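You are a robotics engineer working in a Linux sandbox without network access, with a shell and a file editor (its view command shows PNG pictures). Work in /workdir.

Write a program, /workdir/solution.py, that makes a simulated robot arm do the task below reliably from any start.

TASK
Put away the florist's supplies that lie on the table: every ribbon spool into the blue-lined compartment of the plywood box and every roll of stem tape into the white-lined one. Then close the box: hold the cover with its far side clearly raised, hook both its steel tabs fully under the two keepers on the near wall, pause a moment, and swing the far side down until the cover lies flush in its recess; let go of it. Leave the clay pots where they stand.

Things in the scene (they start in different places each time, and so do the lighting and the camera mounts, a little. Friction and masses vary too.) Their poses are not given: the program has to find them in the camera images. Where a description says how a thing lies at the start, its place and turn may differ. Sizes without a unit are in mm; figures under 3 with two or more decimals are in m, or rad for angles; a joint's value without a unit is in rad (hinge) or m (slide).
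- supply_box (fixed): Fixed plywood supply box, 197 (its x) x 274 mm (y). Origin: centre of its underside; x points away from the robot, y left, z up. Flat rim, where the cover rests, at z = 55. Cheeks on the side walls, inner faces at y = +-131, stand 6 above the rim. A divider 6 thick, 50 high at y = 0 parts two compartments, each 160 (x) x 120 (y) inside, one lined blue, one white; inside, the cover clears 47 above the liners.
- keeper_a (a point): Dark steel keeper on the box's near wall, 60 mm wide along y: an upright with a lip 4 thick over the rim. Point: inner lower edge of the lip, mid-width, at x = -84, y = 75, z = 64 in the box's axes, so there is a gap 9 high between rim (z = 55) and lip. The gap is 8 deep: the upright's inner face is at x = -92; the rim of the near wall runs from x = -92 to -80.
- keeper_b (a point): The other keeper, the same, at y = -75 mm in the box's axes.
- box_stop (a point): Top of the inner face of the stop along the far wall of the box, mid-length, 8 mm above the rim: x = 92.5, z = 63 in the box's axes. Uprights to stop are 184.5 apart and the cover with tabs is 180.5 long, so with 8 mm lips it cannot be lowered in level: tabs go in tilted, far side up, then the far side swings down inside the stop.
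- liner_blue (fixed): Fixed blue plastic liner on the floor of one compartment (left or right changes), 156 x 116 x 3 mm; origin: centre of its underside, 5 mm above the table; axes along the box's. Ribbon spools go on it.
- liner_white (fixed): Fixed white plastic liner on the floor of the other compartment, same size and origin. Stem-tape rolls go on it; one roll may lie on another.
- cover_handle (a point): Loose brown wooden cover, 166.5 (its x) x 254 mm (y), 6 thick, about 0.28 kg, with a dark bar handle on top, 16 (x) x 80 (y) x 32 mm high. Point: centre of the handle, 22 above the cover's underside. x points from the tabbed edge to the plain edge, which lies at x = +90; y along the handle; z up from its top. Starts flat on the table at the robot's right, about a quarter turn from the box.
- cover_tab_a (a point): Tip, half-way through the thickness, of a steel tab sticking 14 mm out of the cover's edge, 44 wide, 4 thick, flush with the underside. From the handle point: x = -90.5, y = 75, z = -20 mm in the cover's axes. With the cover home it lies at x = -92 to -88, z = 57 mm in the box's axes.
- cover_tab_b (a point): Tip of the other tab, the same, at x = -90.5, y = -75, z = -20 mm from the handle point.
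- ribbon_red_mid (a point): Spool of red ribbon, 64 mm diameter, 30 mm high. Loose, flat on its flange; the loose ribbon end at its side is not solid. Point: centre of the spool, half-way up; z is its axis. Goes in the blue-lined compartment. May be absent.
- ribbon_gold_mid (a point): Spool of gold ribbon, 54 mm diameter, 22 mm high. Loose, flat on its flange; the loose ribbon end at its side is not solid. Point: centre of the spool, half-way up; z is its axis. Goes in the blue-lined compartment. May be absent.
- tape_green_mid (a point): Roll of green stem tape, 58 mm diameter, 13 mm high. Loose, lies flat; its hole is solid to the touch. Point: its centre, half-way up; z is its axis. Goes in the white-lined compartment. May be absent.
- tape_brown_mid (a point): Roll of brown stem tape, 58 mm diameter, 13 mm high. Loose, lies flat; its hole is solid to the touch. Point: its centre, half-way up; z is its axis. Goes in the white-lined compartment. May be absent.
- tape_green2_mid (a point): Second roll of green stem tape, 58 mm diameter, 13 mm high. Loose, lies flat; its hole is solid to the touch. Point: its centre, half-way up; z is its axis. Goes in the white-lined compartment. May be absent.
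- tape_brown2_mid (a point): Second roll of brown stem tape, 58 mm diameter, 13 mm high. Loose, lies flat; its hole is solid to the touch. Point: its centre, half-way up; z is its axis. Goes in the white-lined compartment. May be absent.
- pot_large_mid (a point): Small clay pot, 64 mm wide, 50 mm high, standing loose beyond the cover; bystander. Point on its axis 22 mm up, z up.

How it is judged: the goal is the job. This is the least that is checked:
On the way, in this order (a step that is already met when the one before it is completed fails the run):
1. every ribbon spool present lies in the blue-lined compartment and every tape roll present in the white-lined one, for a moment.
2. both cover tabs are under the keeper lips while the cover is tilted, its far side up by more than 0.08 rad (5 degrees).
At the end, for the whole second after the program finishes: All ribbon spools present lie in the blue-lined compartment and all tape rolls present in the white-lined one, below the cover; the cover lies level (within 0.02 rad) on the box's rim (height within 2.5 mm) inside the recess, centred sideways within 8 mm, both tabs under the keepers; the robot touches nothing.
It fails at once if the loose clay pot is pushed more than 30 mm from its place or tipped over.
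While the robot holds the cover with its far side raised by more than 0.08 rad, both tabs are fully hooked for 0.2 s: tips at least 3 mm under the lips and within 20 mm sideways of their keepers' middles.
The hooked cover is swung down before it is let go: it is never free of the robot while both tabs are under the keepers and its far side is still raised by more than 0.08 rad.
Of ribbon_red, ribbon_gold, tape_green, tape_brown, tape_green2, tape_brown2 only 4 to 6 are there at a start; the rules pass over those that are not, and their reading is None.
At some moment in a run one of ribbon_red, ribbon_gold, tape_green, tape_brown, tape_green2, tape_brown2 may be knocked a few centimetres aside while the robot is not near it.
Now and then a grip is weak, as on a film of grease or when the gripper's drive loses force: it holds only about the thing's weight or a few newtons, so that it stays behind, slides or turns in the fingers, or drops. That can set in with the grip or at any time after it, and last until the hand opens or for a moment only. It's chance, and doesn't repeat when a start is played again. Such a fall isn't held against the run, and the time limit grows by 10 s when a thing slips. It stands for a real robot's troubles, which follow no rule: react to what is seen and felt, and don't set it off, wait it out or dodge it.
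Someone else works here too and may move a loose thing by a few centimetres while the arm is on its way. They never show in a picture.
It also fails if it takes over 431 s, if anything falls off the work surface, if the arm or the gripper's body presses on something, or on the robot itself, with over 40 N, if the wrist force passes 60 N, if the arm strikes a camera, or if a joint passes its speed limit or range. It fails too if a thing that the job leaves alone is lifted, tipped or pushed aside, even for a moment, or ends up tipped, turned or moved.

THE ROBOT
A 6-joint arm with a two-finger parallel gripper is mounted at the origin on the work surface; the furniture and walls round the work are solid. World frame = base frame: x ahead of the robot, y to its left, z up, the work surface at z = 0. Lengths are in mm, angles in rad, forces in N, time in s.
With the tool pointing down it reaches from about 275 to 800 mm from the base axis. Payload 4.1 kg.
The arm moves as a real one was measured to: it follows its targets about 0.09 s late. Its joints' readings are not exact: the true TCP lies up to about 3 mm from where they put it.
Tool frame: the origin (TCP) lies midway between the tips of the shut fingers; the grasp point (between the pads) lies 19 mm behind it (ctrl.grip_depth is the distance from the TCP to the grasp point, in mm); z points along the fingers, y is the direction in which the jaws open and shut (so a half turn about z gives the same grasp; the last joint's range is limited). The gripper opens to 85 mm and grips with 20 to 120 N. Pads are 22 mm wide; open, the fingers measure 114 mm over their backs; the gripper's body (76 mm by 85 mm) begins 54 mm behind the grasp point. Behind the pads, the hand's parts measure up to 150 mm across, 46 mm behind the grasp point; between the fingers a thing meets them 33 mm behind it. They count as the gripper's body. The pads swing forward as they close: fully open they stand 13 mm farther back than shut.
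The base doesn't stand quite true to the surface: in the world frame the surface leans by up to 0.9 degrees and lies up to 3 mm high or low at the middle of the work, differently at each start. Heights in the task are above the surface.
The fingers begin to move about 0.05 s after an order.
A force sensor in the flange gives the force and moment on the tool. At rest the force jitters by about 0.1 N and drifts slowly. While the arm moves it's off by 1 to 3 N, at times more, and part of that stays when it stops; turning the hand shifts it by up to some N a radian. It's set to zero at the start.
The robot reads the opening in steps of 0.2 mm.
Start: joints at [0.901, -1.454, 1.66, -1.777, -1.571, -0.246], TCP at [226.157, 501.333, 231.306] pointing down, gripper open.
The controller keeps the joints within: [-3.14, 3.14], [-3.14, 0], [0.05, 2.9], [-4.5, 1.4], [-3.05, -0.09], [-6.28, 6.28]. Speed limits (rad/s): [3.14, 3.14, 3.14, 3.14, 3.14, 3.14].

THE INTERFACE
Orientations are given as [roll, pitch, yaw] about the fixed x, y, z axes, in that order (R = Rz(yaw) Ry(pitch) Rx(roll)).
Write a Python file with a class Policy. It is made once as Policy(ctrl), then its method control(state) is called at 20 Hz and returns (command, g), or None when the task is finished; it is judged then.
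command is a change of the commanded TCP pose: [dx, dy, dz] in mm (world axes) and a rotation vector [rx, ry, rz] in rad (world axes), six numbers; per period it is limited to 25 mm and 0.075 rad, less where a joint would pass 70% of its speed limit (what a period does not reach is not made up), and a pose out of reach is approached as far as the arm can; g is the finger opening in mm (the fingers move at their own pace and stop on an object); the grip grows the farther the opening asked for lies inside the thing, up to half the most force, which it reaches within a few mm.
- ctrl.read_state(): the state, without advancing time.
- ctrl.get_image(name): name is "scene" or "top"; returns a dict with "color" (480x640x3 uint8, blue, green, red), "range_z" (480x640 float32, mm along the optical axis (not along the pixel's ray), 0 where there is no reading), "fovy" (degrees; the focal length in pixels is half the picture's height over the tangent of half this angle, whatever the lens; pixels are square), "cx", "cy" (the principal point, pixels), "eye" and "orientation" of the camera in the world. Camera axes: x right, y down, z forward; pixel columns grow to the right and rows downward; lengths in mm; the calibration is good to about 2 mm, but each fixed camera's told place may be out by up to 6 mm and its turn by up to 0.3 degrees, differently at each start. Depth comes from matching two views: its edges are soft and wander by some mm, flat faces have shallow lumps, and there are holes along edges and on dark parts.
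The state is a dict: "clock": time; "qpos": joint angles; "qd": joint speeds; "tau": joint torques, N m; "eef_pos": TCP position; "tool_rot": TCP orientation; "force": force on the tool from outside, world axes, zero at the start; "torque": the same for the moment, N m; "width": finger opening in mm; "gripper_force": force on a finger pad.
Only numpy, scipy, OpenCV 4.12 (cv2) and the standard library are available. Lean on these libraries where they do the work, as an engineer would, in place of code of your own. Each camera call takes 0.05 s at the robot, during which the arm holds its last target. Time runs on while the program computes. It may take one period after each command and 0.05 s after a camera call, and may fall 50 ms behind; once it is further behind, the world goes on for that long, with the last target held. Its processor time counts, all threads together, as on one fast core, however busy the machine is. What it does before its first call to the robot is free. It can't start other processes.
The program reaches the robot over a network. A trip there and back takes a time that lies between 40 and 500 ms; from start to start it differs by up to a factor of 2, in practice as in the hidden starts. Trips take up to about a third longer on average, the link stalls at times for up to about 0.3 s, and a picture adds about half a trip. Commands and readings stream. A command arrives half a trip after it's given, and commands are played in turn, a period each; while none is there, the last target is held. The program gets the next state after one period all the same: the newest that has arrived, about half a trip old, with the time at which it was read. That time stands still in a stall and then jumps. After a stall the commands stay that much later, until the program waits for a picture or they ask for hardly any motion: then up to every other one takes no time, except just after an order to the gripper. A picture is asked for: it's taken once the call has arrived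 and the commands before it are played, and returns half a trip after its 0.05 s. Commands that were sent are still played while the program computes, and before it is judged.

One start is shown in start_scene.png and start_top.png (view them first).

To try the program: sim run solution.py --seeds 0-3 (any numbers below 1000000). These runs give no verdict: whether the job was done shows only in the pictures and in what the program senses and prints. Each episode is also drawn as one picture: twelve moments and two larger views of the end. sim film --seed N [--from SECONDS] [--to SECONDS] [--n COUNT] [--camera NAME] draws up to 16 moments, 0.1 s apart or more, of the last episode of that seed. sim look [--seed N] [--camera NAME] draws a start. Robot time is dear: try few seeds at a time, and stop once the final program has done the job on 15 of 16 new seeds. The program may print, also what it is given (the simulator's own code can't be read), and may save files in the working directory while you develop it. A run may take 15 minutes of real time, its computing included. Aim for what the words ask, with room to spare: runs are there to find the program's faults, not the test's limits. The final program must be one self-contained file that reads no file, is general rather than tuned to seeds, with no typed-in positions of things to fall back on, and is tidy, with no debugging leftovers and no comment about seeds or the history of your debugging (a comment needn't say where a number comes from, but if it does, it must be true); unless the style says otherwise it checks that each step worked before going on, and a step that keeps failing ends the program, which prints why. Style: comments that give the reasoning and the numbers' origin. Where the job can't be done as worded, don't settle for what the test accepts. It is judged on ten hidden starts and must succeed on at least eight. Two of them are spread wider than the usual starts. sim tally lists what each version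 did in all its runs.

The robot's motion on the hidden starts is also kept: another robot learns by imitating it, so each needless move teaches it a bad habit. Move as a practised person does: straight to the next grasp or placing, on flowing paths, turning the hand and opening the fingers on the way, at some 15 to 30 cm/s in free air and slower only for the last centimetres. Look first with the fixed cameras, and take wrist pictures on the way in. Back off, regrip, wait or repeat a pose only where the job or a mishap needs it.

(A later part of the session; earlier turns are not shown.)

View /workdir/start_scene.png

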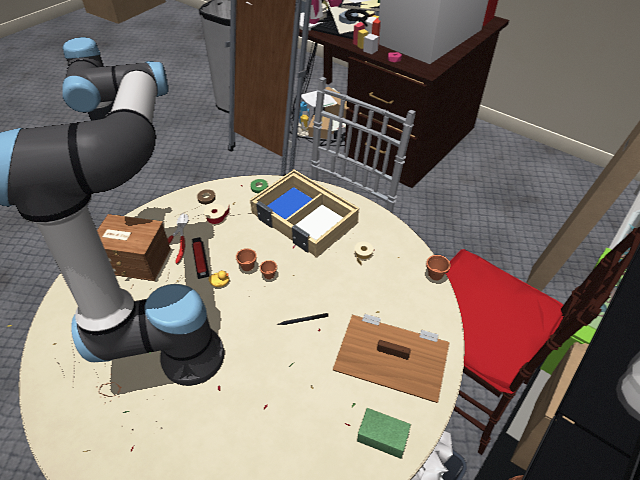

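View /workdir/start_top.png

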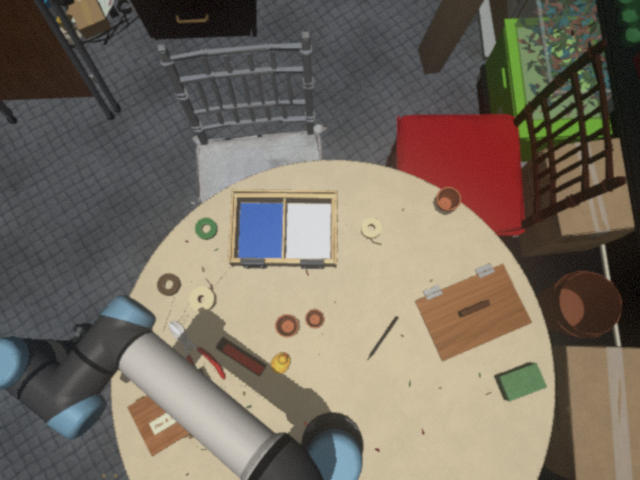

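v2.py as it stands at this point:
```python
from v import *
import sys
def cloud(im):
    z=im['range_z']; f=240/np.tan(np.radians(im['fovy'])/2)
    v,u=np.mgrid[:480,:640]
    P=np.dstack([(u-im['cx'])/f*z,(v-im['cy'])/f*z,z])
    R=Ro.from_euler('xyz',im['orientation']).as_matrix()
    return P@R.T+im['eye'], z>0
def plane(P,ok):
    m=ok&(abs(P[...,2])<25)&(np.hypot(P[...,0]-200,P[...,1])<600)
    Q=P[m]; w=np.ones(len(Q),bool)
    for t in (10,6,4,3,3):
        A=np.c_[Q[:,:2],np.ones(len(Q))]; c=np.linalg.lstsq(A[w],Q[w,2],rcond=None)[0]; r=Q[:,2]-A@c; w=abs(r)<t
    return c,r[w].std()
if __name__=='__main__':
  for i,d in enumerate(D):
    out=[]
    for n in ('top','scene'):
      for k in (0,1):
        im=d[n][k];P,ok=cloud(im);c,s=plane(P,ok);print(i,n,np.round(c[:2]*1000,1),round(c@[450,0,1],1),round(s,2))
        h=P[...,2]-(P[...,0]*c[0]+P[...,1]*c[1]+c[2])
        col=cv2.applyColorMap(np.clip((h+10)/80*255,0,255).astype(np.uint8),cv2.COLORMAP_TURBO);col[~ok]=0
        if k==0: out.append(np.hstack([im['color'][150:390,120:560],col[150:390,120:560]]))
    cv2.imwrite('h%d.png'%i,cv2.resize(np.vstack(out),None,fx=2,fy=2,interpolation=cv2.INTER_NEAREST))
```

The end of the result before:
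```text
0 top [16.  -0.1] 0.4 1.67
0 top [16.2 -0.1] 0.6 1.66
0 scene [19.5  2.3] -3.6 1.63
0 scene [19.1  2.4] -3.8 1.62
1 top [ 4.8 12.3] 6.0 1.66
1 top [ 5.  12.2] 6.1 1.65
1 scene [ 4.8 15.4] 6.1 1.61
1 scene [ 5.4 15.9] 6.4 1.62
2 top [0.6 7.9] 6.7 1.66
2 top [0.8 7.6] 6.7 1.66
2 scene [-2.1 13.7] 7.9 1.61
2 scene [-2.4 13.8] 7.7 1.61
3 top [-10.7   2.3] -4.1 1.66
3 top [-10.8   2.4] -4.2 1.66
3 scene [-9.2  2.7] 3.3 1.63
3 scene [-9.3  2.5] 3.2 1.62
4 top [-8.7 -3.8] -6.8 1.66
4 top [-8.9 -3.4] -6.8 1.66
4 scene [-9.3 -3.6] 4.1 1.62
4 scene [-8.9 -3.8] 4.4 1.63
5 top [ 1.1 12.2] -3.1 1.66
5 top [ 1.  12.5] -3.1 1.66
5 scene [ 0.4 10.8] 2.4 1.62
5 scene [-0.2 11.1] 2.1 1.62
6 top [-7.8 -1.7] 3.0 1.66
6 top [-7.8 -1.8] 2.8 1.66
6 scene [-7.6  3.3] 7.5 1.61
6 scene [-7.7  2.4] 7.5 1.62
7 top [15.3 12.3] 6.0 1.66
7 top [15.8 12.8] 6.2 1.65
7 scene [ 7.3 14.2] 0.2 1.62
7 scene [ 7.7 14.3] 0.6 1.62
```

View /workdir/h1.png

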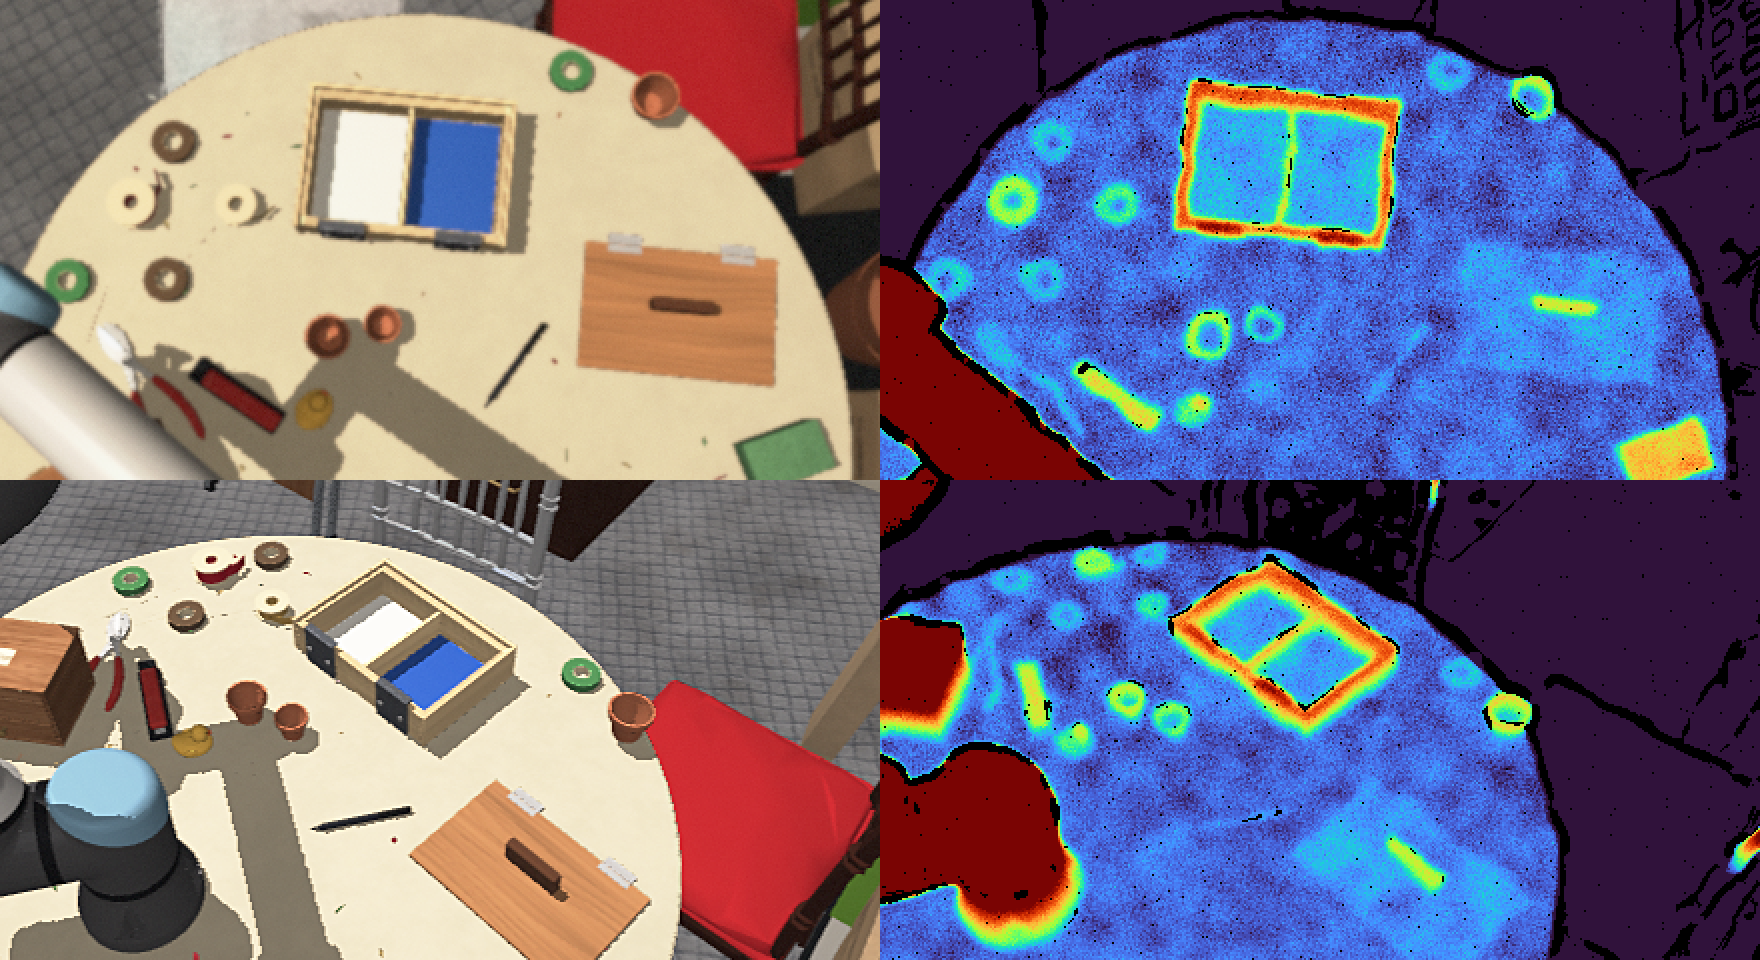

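```bash
cd /workdir; cat > exp1.py <<'E'
import numpy as np, pickle, time
from scipy.spatial.transform import Rotation as Ro
def down(yaw): return Ro.from_euler('xyz',[np.pi,0,yaw])
class Policy:
    def __init__(s, ctrl):
        s.c=ctrl; s.st=ctrl.read_state(); s.p=np.array(s.st['eef_pos']); s.R=Ro.from_euler('xyz',s.st['tool_rot']); s.g=85
        s.log=[]; s.pics=[]; s.gen=s.run()
    def control(s,state):
        s.st=state
        r=next(s.gen,None)
        s.log.append((state,s.p.copy(),s.g))
        if r is None: pickle.dump((s.log,s.pics),open('data/e1_%d.pkl'%time.time_ns(),'wb'))
        return r
    def step(s,p,R):
        c=np.r_[p-s.p,(R*s.R.inv()).as_rotvec()]; s.p=p.copy(); s.R=R; return c,s.g
    def wait(s,t):
        for _ in range(int(t*20)): yield s.step(s.p,s.R)
    def move(s,p,R,v=250):
        p=np.array(p,float);p0=s.p;R0=s.R;rv=(R*R0.inv()).as_rotvec()
        n=int(max(np.linalg.norm(p-p0)/v,np.linalg.norm(rv)/0.7,.3)*20*1.3)
        for i in range(1,n+1):
            u=(1-np.cos(np.pi*i/n))/2
            yield s.step(p0+(p-p0)*u,Ro.from_rotvec(rv*u)*R0)
    def pic(s):
        yield from s.wait(.4)
        a=s.c.get_image('top');b=s.c.get_image('scene');s.pics.append(dict(top=a,scene=b,state=s.c.read_state()))
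    def touch(s):
        yield from s.wait(.8)
        f0=s.st['force'][2]
        while s.st['force'][2]-f0<4 and s.p[2]>-30: yield s.step(s.p-[0,0,.15],s.R)
        yield from s.wait(1)
        print('touch g',s.g,s.st['width'],'cmd',s.p,'eef',s.st['eef_pos'],'F',s.st['force'],f0)
    def run(s):
        yield from s.pic()
        for p,y in [((420,380,80),0.7),((560,250,80),2.0),((540,0,110),1.57),((540,0,110),0),((600,-220,80),0.5)]:
            yield from s.move(p,down(y)); yield from s.pic()
        yield from s.move((330,-110,100),down(.9)); 
        yield from s.move((330,-110,10),down(.9)); 
        for g in (85,72,58,16):
            s.g=g
            yield from s.touch()
            if g in(85,16): yield from s.pic()
            yield from s.move(s.p+[0,0,{85:11,72:8,58:9,16:30}[g]],s.R)
E
time sim run exp1.py --seeds 1; ls pics/*
```

```text
seed 1: stopped at 28.38 s: the force at the wrist passed 60 N (28.38 s)
  peaks (forces smoothed over 0.04 s; joint_speed as a share of its limit): {'wrist_N': 60.03, 'joint_speed': 0.38}
seed 1 drawn, picture: /workdir/pics/film_9_1.png
1 run
pics/film_9_1.png

real	0m29.611s
user	0m0.029s
sys	0m0.005s
```

View /workdir/pics/film_9_1.png

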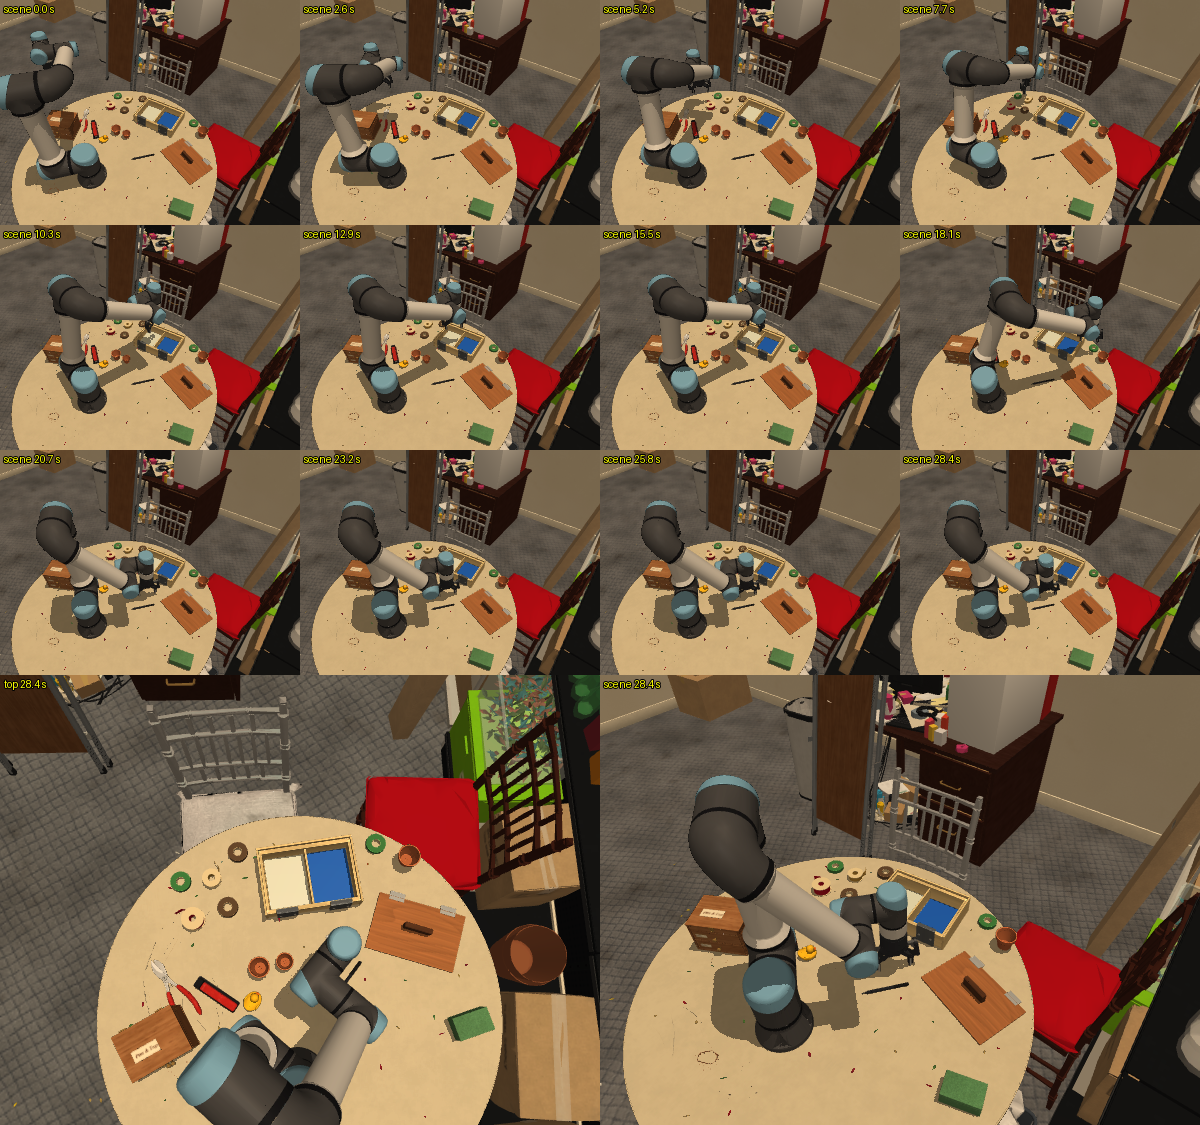

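```bash
cd /workdir; python3 - <<'E'
s=open('exp1.py').read()
s=s.replace("if r is None: pickle.dump((s.log,s.pics),open('data/e1_%d.pkl'%time.time_ns(),'wb'))","pickle.dump(s.log[-1],s.f); s.f.flush()")
s=s.replace("s.log=[];","s.f=open('data/e1_log.pkl','wb');s.log=[];")
s=s.replace("state=s.c.read_state()))","state=s.c.read_state()));pickle.dump(s.pics[-1],open('data/e1_pic%d.pkl'%len(s.pics),'wb'))")
s=s.replace("[0,0,.15]","[0,0,.04]").replace("f0<4","f0<2").replace("(330,-110,10)","(330,-110,-3)")
s=s.replace("{85:11,72:8,58:9,16:30}","{85:8,72:6,58:8,16:30}")
open('exp1.py','w').write(s)
E
time sim run exp1.py --seeds 1; cat > rl.py <<'E'
import pickle,numpy as np
def rl(fn):
    f=open(fn,'rb');L=[]
    while 1:
        try:L.append(pickle.load(f))
        except Exception:return L
E
python3 - <<'E'
from rl import *
np.set_printoptions(precision=2,suppress=True,linewidth=200)
L=rl('data/e1_log.pkl')
for i,(s,p,g) in enumerate(L):
    if (i<60 and i%2==0) or (s['force'][2]>3 and i%4==0) : print(i,round(s['clock'],2),p,s['eef_pos'],s['force'],s['width'],g)
E
```

```text
seed 1: ran (53.64 s)
  peaks (forces smoothed over 0.04 s; joint_speed as a share of its limit): {'wrist_N': 20.06, 'joint_speed': 0.39}; upsets: ['tape_brown knocked at 41.4 s']
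  printed:
    touch g 85 85.0 cmd [ 330.   -110.    -10.36] eef [ 330.063168   -110.06438423  -10.11556953] F [-5.09440109  4.28670469 19.14915689] 0.7351804553953509
    touch g 72 72.08 cmd [ 330.   -110.     -5.68] eef [ 330.07333846 -110.06889946   -5.42859574] F [-5.3507586   3.32792236 17.9030433 ] -0.09121042034628386
    touch g 58 57.970000000000006 cmd [ 330. -110.   -2.] eef [ 330.06615537 -110.05393057   -1.77017079] F [-5.97988668  3.77413679 16.67779442] -0.22736461391163593
    touch g 16 15.98 cmd [ 330.  -110.     2.8] eef [ 330.06693853 -110.0691912     3.02050286] F [-4.92672518  2.80715129 14.54419339] -0.7677606846027465
seed 1 drawn, picture: /workdir/pics/film_10_1.png
1 run
0 0.0 [226.16 501.33 231.3 ] [226.16 501.33 231.3 ] [0. 0. 0.] 85.34 85
2 0.0 [226.16 501.33 231.3 ] [226.16 501.33 231.3 ] [0. 0. 0.] 85.34 85
4 0.03 [226.16 501.33 231.3 ] [226.16 501.33 231.3 ] [ 0.15 -0.01 -0.22] 85.34 85
6 0.14 [226.16 501.33 231.3 ] [226.16 501.33 231.3 ] [ 0.06 -0.06 -0.01] 85.34 85
8 0.24 [226.77 500.95 230.82] [226.14 501.34 231.31] [0.01 0.11 0.12] 85.0 85
10 1.47 [231.6  497.93 227.05] [226.15 501.32 231.29] [0.1  0.19 0.13] 85.0 85
12 1.57 [241.01 492.03 219.7 ] [226.15 501.33 231.3 ] [ 0.12  0.04 -0.07] 85.0 85
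14 1.69 [254.54 483.56 209.14] [226.16 501.33 231.31] [-0.15  0.02  0.05] 85.0 85
16 1.79 [271.51 472.94 195.9 ] [226.23 501.3  231.29] [-0.52  0.35  0.28] 85.0 85
18 1.88 [291.07 460.7  180.63] [227.59 500.5  230.26] [-0.96  0.84  1.15] 85.0 85
20 1.98 [312.23 447.46 164.12] [233.04 497.14 226.05] [-0.75  0.87  1.15] 85.0 85
22 2.06 [333.93 433.87 147.18] [240.1  492.75 220.56] [-1.2   0.5  -0.01] 85.0 85
24 2.2 [355.09 420.63 130.66] [259.65 480.6  205.32] [ 0.28  0.82 -0.49] 85.0 85
26 2.29 [374.64 408.39 115.4 ] [275.83 470.49 192.64] [0.29 1.33 0.88] 85.0 85
28 2.38 [391.61 397.77 102.16] [292.29 460.2  179.81] [-0.55  1.09  0.92] 85.0 85
30 2.47 [405.14 389.3   91.6 ] [311.61 448.12 164.75] [-0.78 -0.61  0.03] 85.0 85
32 2.59 [414.56 383.4   84.25] [338.56 431.22 143.66] [-0.63  1.12 -0.29] 85.0 85
34 2.7 [419.39 380.38  80.48] [360.47 417.34 126.43] [-1.1  -0.41  0.39] 85.0 85
36 2.75 [420. 380.  80.] [369.5  411.74 119.45] [-0.51 -0.43  0.83] 85.0 85
38 2.83 [420. 380.  80.] [384.1  402.58 108.06] [-0.88 -0.04  0.11] 85.0 85
40 2.99 [420. 380.  80.] [406.19 388.58  90.67] [-1.14 -0.87 -0.6 ] 85.0 85
42 3.1 [420. 380.  80.] [415.49 382.69  83.35] [-1.38 -0.48 -0.59] 85.0 85
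44 3.18 [420.15 379.86  80.  ] [418.99 380.47  80.64] [-0.85 -0.31 -0.3 ] 85.0 85
46 4.37 [421.35 378.75  80.  ] [420.01 380.01  80.02] [-1.41 -0.2   0.16] 85.0 85
48 4.45 [423.71 376.55  80.  ] [420.   379.99  80.01] [-1.55 -0.13  0.08] 85.0 85
50 4.56 [427.22 373.3   80.  ] [420.   380.    80.01] [-1.46  0.11  0.01] 85.0 85
52 4.67 [431.8  369.05  80.  ] [420.06 379.95  80.01] [-1.56 -0.07  0.  ] 85.0 85
54 4.78 [437.37 363.87  80.  ] [420.85 379.21  80.01] [-1.42  0.35  0.59] 85.0 85
56 4.86 [443.85 357.86  80.  ] [422.23 377.92  80.02] [-1.09  0.01  0.49] 85.0 85
58 4.96 [451.11 351.11  80.  ] [424.55 375.78  80.02] [-1.93 -0.68 -0.26] 85.0 85
472 30.12 [ 330.   -110.    -10.36] [ 330.03 -110.02   -9.99] [-1.63  1.04  5.83] 85.0 85
476 30.33 [ 330.   -110.    -10.36] [ 330.04 -110.05  -10.07] [-4.08  2.77 13.95] 85.0 85
480 30.5 [ 330.   -110.    -10.36] [ 330.07 -110.06  -10.12] [-5.24  4.19 19.23] 85.0 85
484 30.72 [ 330.   -110.    -10.36] [ 330.07 -110.06  -10.11] [-4.86  4.27 19.  ] 85.0 85
488 30.93 [ 330.   -110.    -10.36] [ 330.08 -110.06  -10.11] [-5.06  4.14 19.03] 85.0 85
492 31.12 [ 330.   -110.    -10.36] [ 330.08 -110.08  -10.11] [-5.14  4.16 18.95] 85.0 85
496 31.32 [ 330.   -110.    -10.36] [ 330.06 -110.05  -10.12] [-5.27  4.26 18.92] 85.0 85
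500 32.65 [ 330.   -110.     -8.85] [ 330.07 -110.07  -10.11] [-5.24  4.08 19.02] 85.0 85
504 32.84 [ 330.   -110.     -2.76] [ 330.07 -110.06  -10.11] [-5.51  4.07 18.96] 85.0 85
608 38.07 [ 330.   -110.     -5.68] [ 330.03 -110.02   -5.37] [-2.92  1.44  8.62] 72.08 72
612 38.26 [ 330.   -110.     -5.68] [ 330.06 -110.04   -5.42] [-4.92  2.94 15.74] 72.08 72
616 38.47 [ 330.   -110.     -5.68] [ 330.07 -110.06   -5.44] [-5.81  3.38 17.99] 72.08 72
620 38.66 [ 330.   -110.     -5.68] [ 330.1  -110.08   -5.42] [-5.68  3.42 18.01] 72.08 72
624 38.84 [ 330.   -110.     -5.68] [ 330.08 -110.07   -5.43] [-5.63  3.31 17.98] 72.08 72
628 39.07 [ 330.   -110.     -2.01] [ 330.06 -110.06   -5.44] [-5.57  3.27 17.98] 72.08 72
632 39.26 [ 330.   -110.      0.32] [ 330.08 -110.07   -5.43] [-5.3   3.67 18.02] 72.08 58
708 43.06 [ 330. -110.   -2.] [ 330.02 -110.02   -1.68] [-2.85  1.32  6.26] 57.970000000000006 58
712 43.25 [ 330. -110.   -2.] [ 330.05 -110.03   -1.73] [-4.86  3.22 13.13] 57.970000000000006 58
716 43.44 [ 330. -110.   -2.] [ 330.07 -110.06   -1.76] [-6.22  4.23 16.99] 57.970000000000006 58
720 43.65 [ 330. -110.   -2.] [ 330.07 -110.06   -1.76] [-5.86  3.93 16.91] 57.970000000000006 58
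724 43.87 [ 330. -110.   -2.] [ 330.07 -110.06   -1.76] [-5.96  3.91 16.84] 57.970000000000006 58
728 44.03 [ 330.   -110.      1.11] [ 330.07 -110.07   -1.76] [-6.18  3.66 16.87] 57.970000000000006 58
732 44.27 [ 330. -110.    6.] [ 330.05 -110.04   -1.77] [-6.16  3.84 16.95] 57.970000000000006 58
832 49.26 [ 330.  -110.     2.8] [ 330.02 -110.02    3.08] [-1.83  1.    5.98] 15.98 16
836 49.45 [ 330.  -110.     2.8] [ 330.05 -110.04    3.02] [-4.28  2.33 12.92] 15.98 16
840 49.67 [ 330.  -110.     2.8] [ 330.07 -110.06    3.02] [-4.96  2.84 14.27] 15.98 16
844 49.84 [ 330.  -110.     2.8] [ 330.08 -110.07    3.02] [-4.76  2.9  14.7 ] 15.98 16
848 50.07 [ 330.  -110.     2.8] [ 330.07 -110.06    3.02] [-5.    2.94 14.46] 15.98 16
852 50.23 [ 330.  -110.     2.8] [ 330.06 -110.05    3.01] [-4.96  2.67 14.37] 15.98 16
856 50.4 [ 330.  -110.     2.8] [ 330.08 -110.07    3.03] [-4.98  2.7  14.71] 15.98 16
860 51.82 [ 330.   -110.     21.14] [ 330.07 -110.06    3.02] [-4.91  2.65 14.44] 15.98 16
864 52.01 [ 330.  -110.    32.8] [ 330.06 -110.06    3.01] [-4.94  2.62 14.53] 15.98 16

real	0m41.543s
user	0m0.023s
sys	0m0.004s
```

```bash
cd /workdir; cat > v3.py <<'E'
from v2 import *
def proj(im,p):
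    f=240/np.tan(np.radians(im['fovy'])/2);R=Ro.from_euler('xyz',im['orientation']).as_matrix()
    q=(np.asarray(p)-im['eye'])@R
    return np.stack([q[...,0]/q[...,2]*f+im['cx'],q[...,1]/q[...,2]*f+im['cy']],-1)
if __name__=='__main__':
  rows=[]
  for i in range(2,8):
    d=pickle.load(open('data/e1_pic%d.pkl'%i,'rb'));row=[]
    for n in('top','scene'):
        im=d[n];u,v=proj(im,d['state']['eef_pos']+[0,0,90]).astype(int)
        P,ok=cloud(im);col=cv2.applyColorMap(np.clip((P[...,2]+10)/400*255,0,255).astype(np.uint8),cv2.COLORMAP_TURBO);col[~ok]=0
        for a in(im['color'],col):
            row.append(cv2.resize(cv2.getRectSubPix(a,(160,160),(int(u),int(v))),None,fx=3,fy=3,interpolation=cv2.INTER_CUBIC))
    rows.append(np.hstack(row))
  cv2.imwrite('a.png',np.vstack(rows[:3]));cv2.imwrite('b.png',np.vstack(rows[3:]))
E
python3 v3.py
```

View /workdir/a.png

View /workdir/b.png

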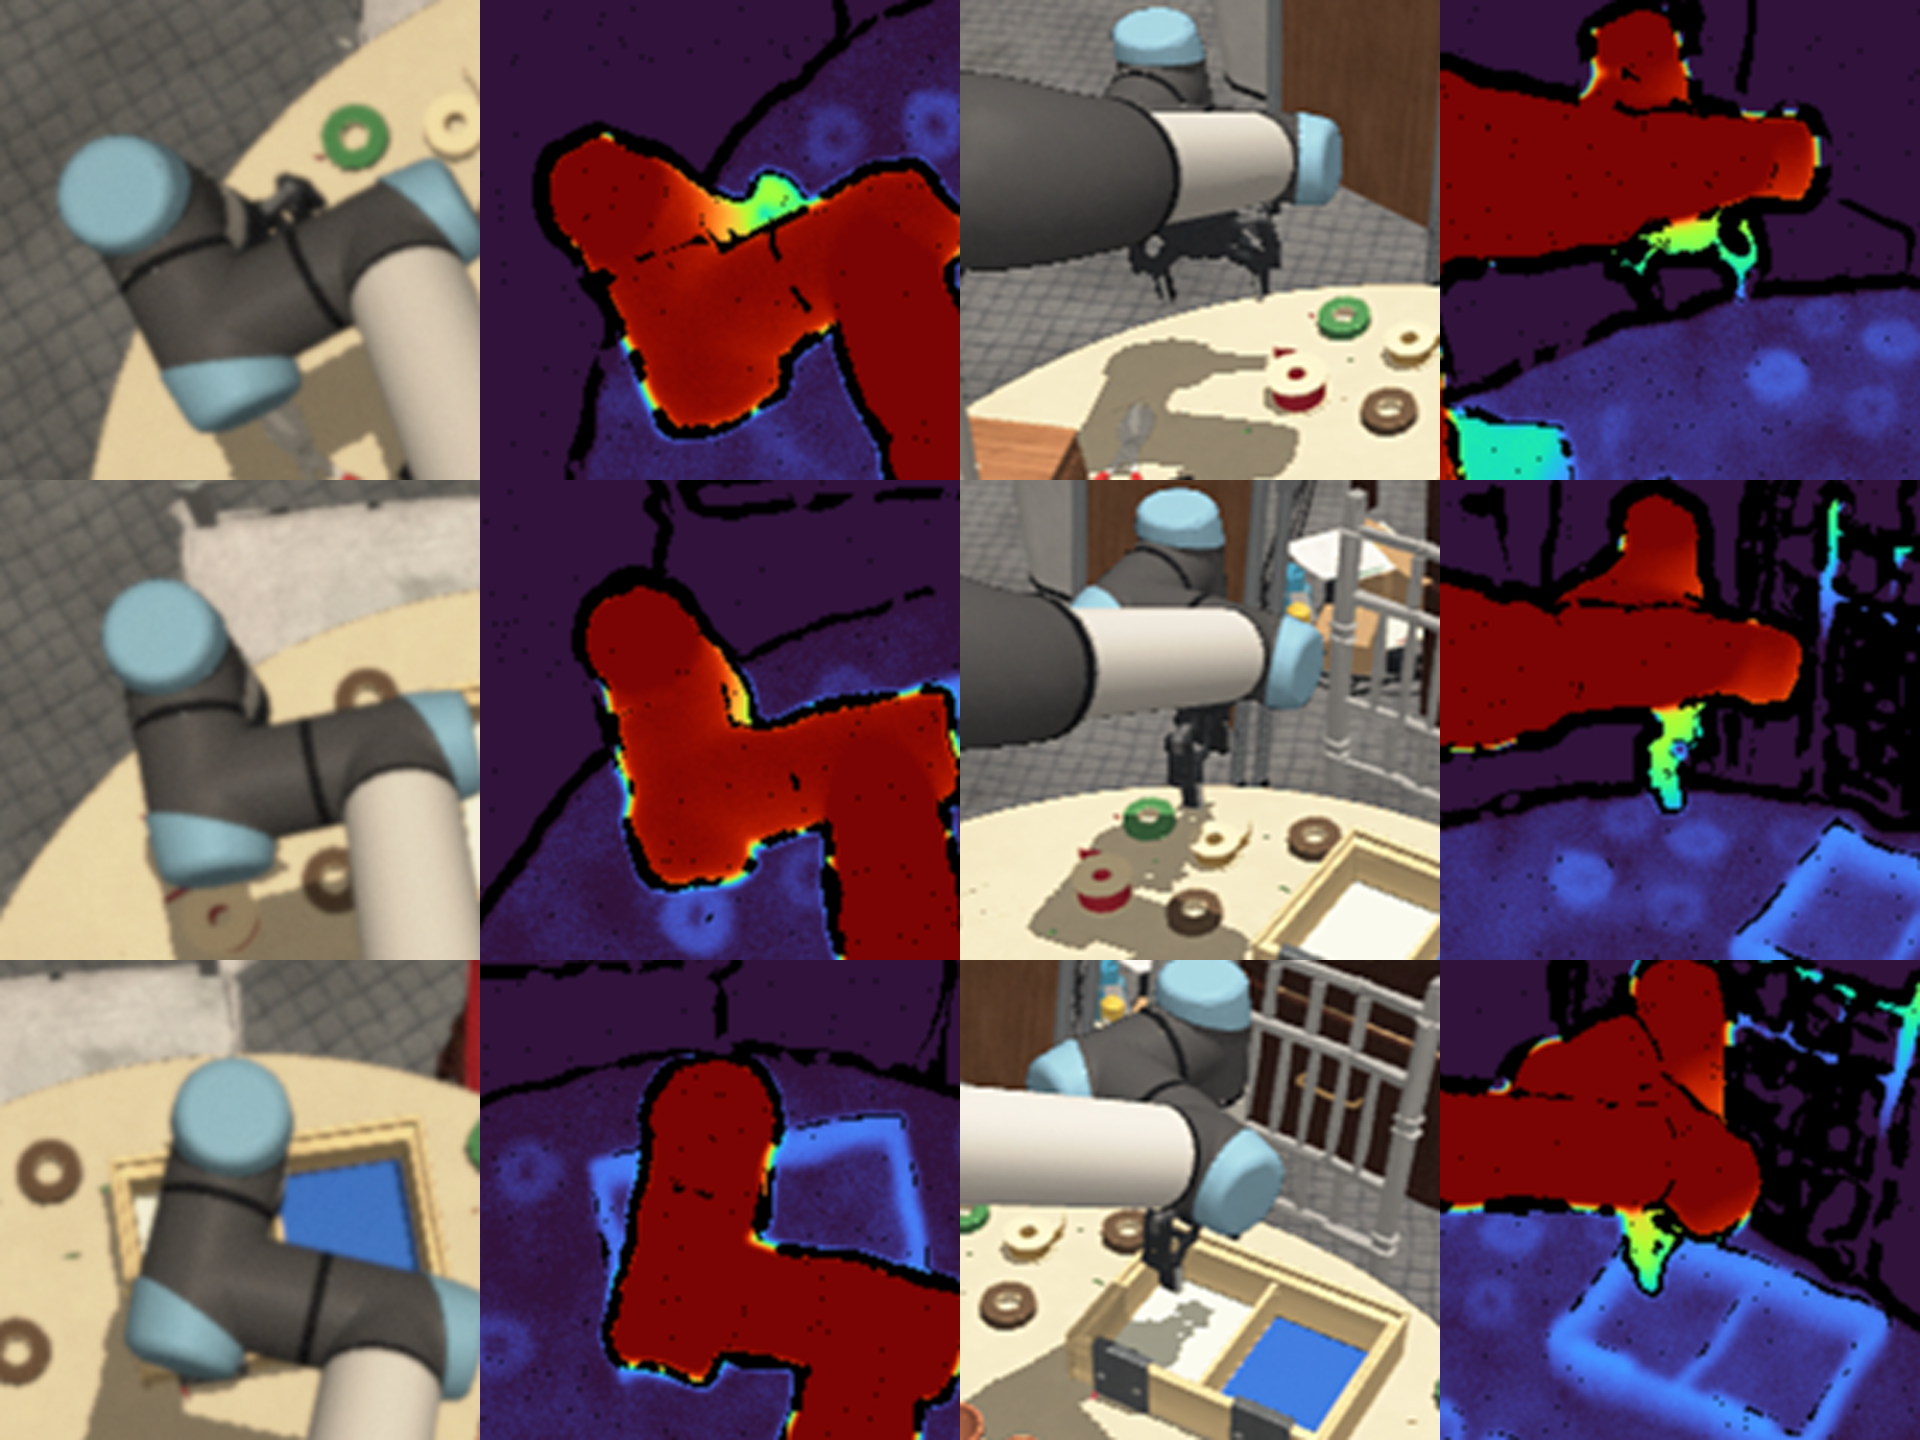

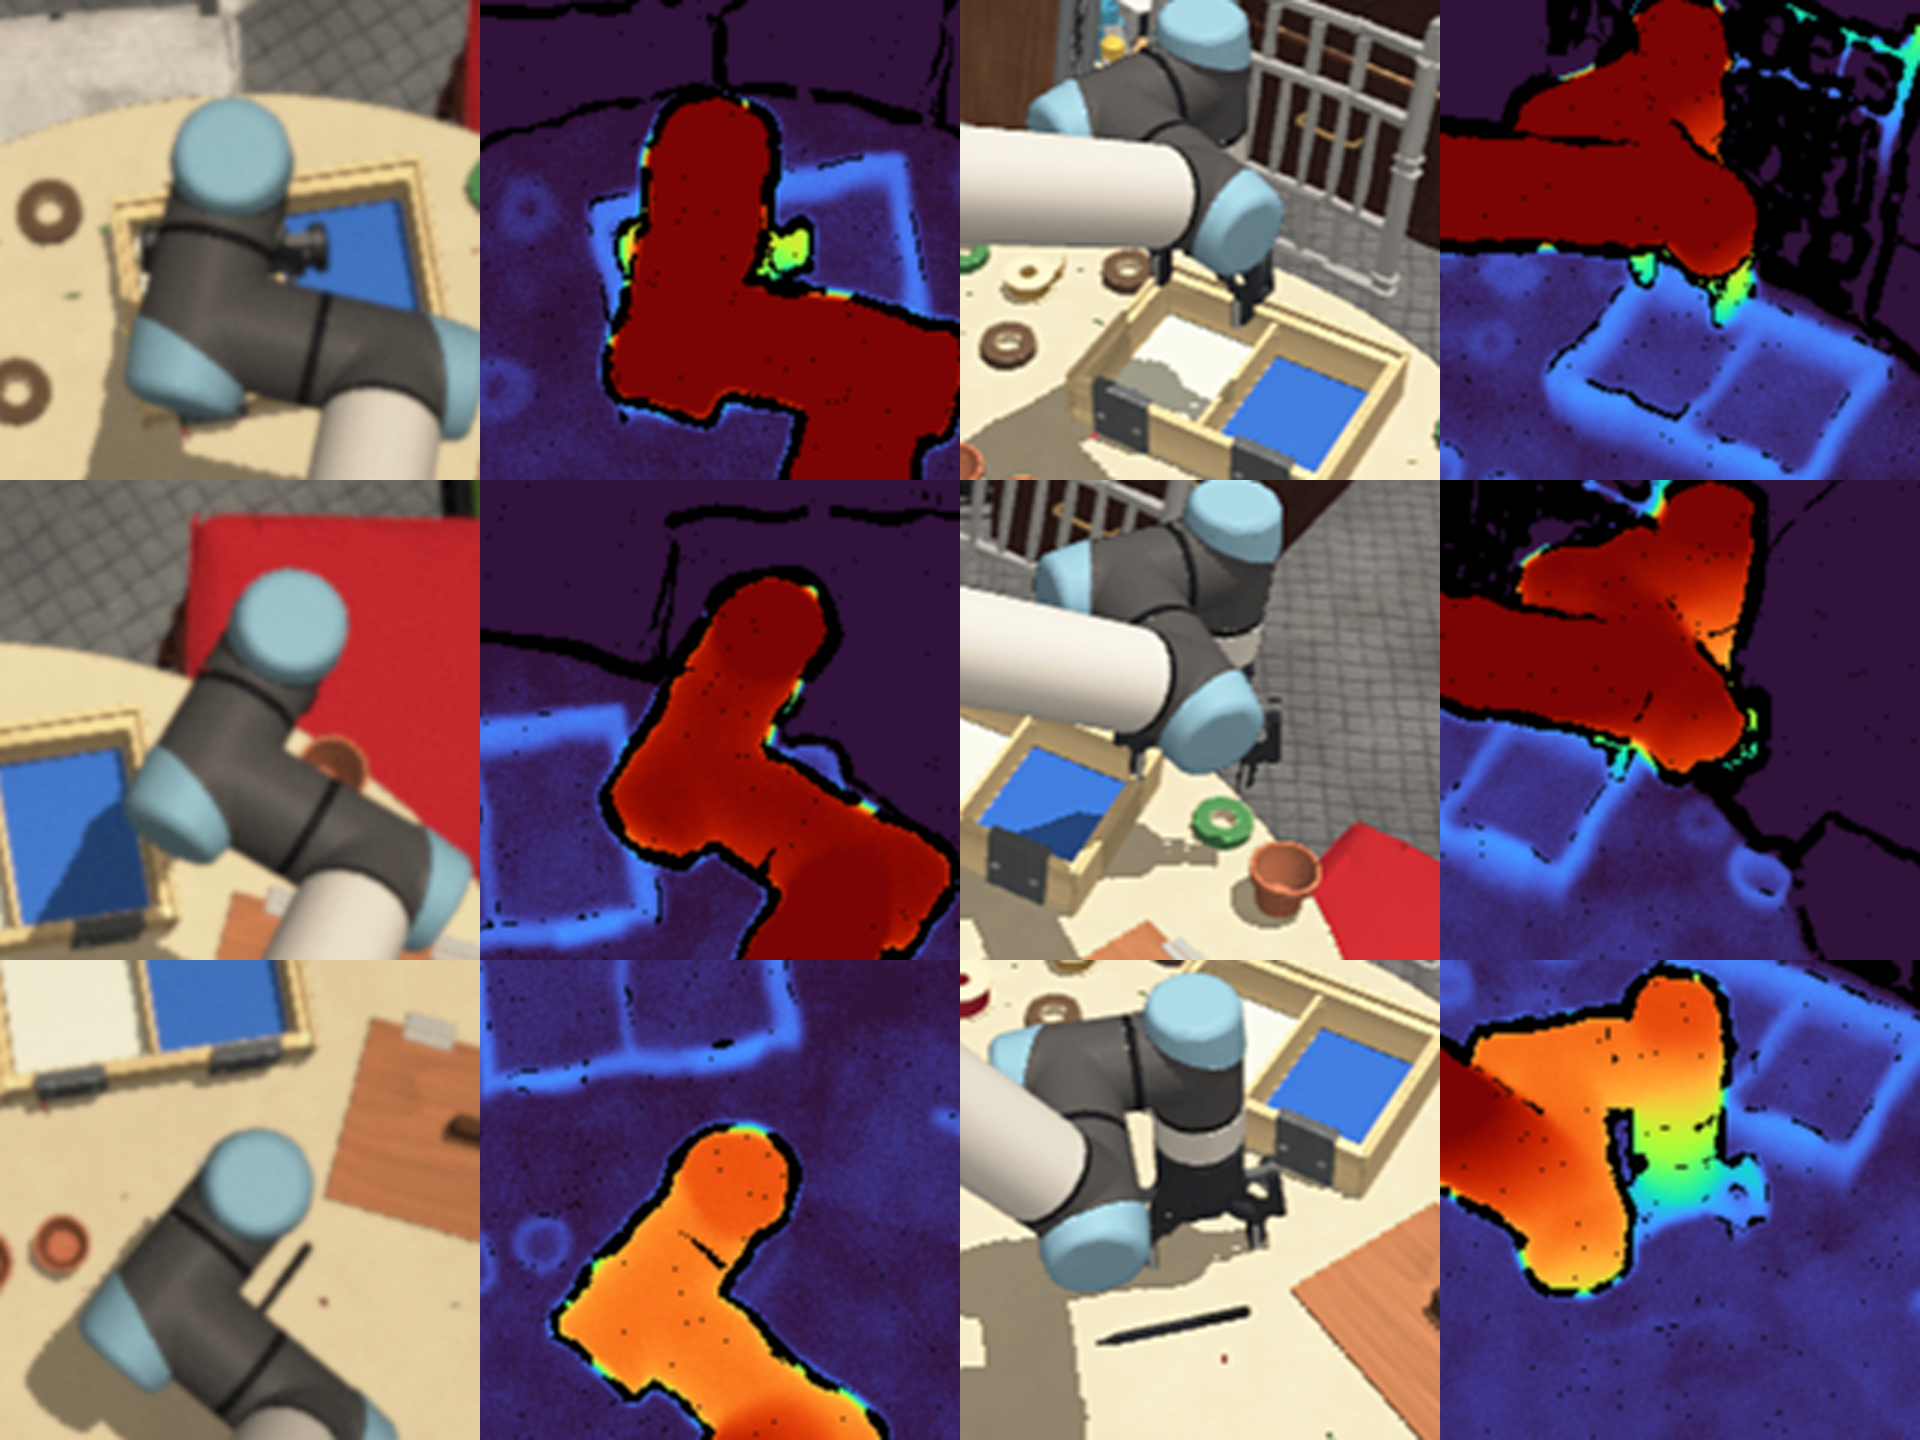

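```bash
cd /workdir; sim look --seed 3 --camera top; python3 - <<'E'
from v3 import *
print(cv2.imread(sorted(glob.glob('pics/look*'))[-1]).shape if glob.glob('pics/look*') else glob.glob('pics/*'))
rows=[]
for i in (1,4,5):
    r=[]
    for n in ('top','scene'):
        im=D[i][n][0]
        u,v=proj(im,[600,0,30]).astype(int)
        r.append(cv2.resize(cv2.getRectSubPix(im['color'],(150,100),(int(u),int(v))),None,fx=6,fy=6,interpolation=cv2.INTER_NEAREST))
    rows.append(np.hstack(r))
cv2.imwrite('a.png',np.vstack(rows))
E
```

View /workdir/a.png

```text
picture: /workdir/pics/look_1.png
(480, 640, 3)
```

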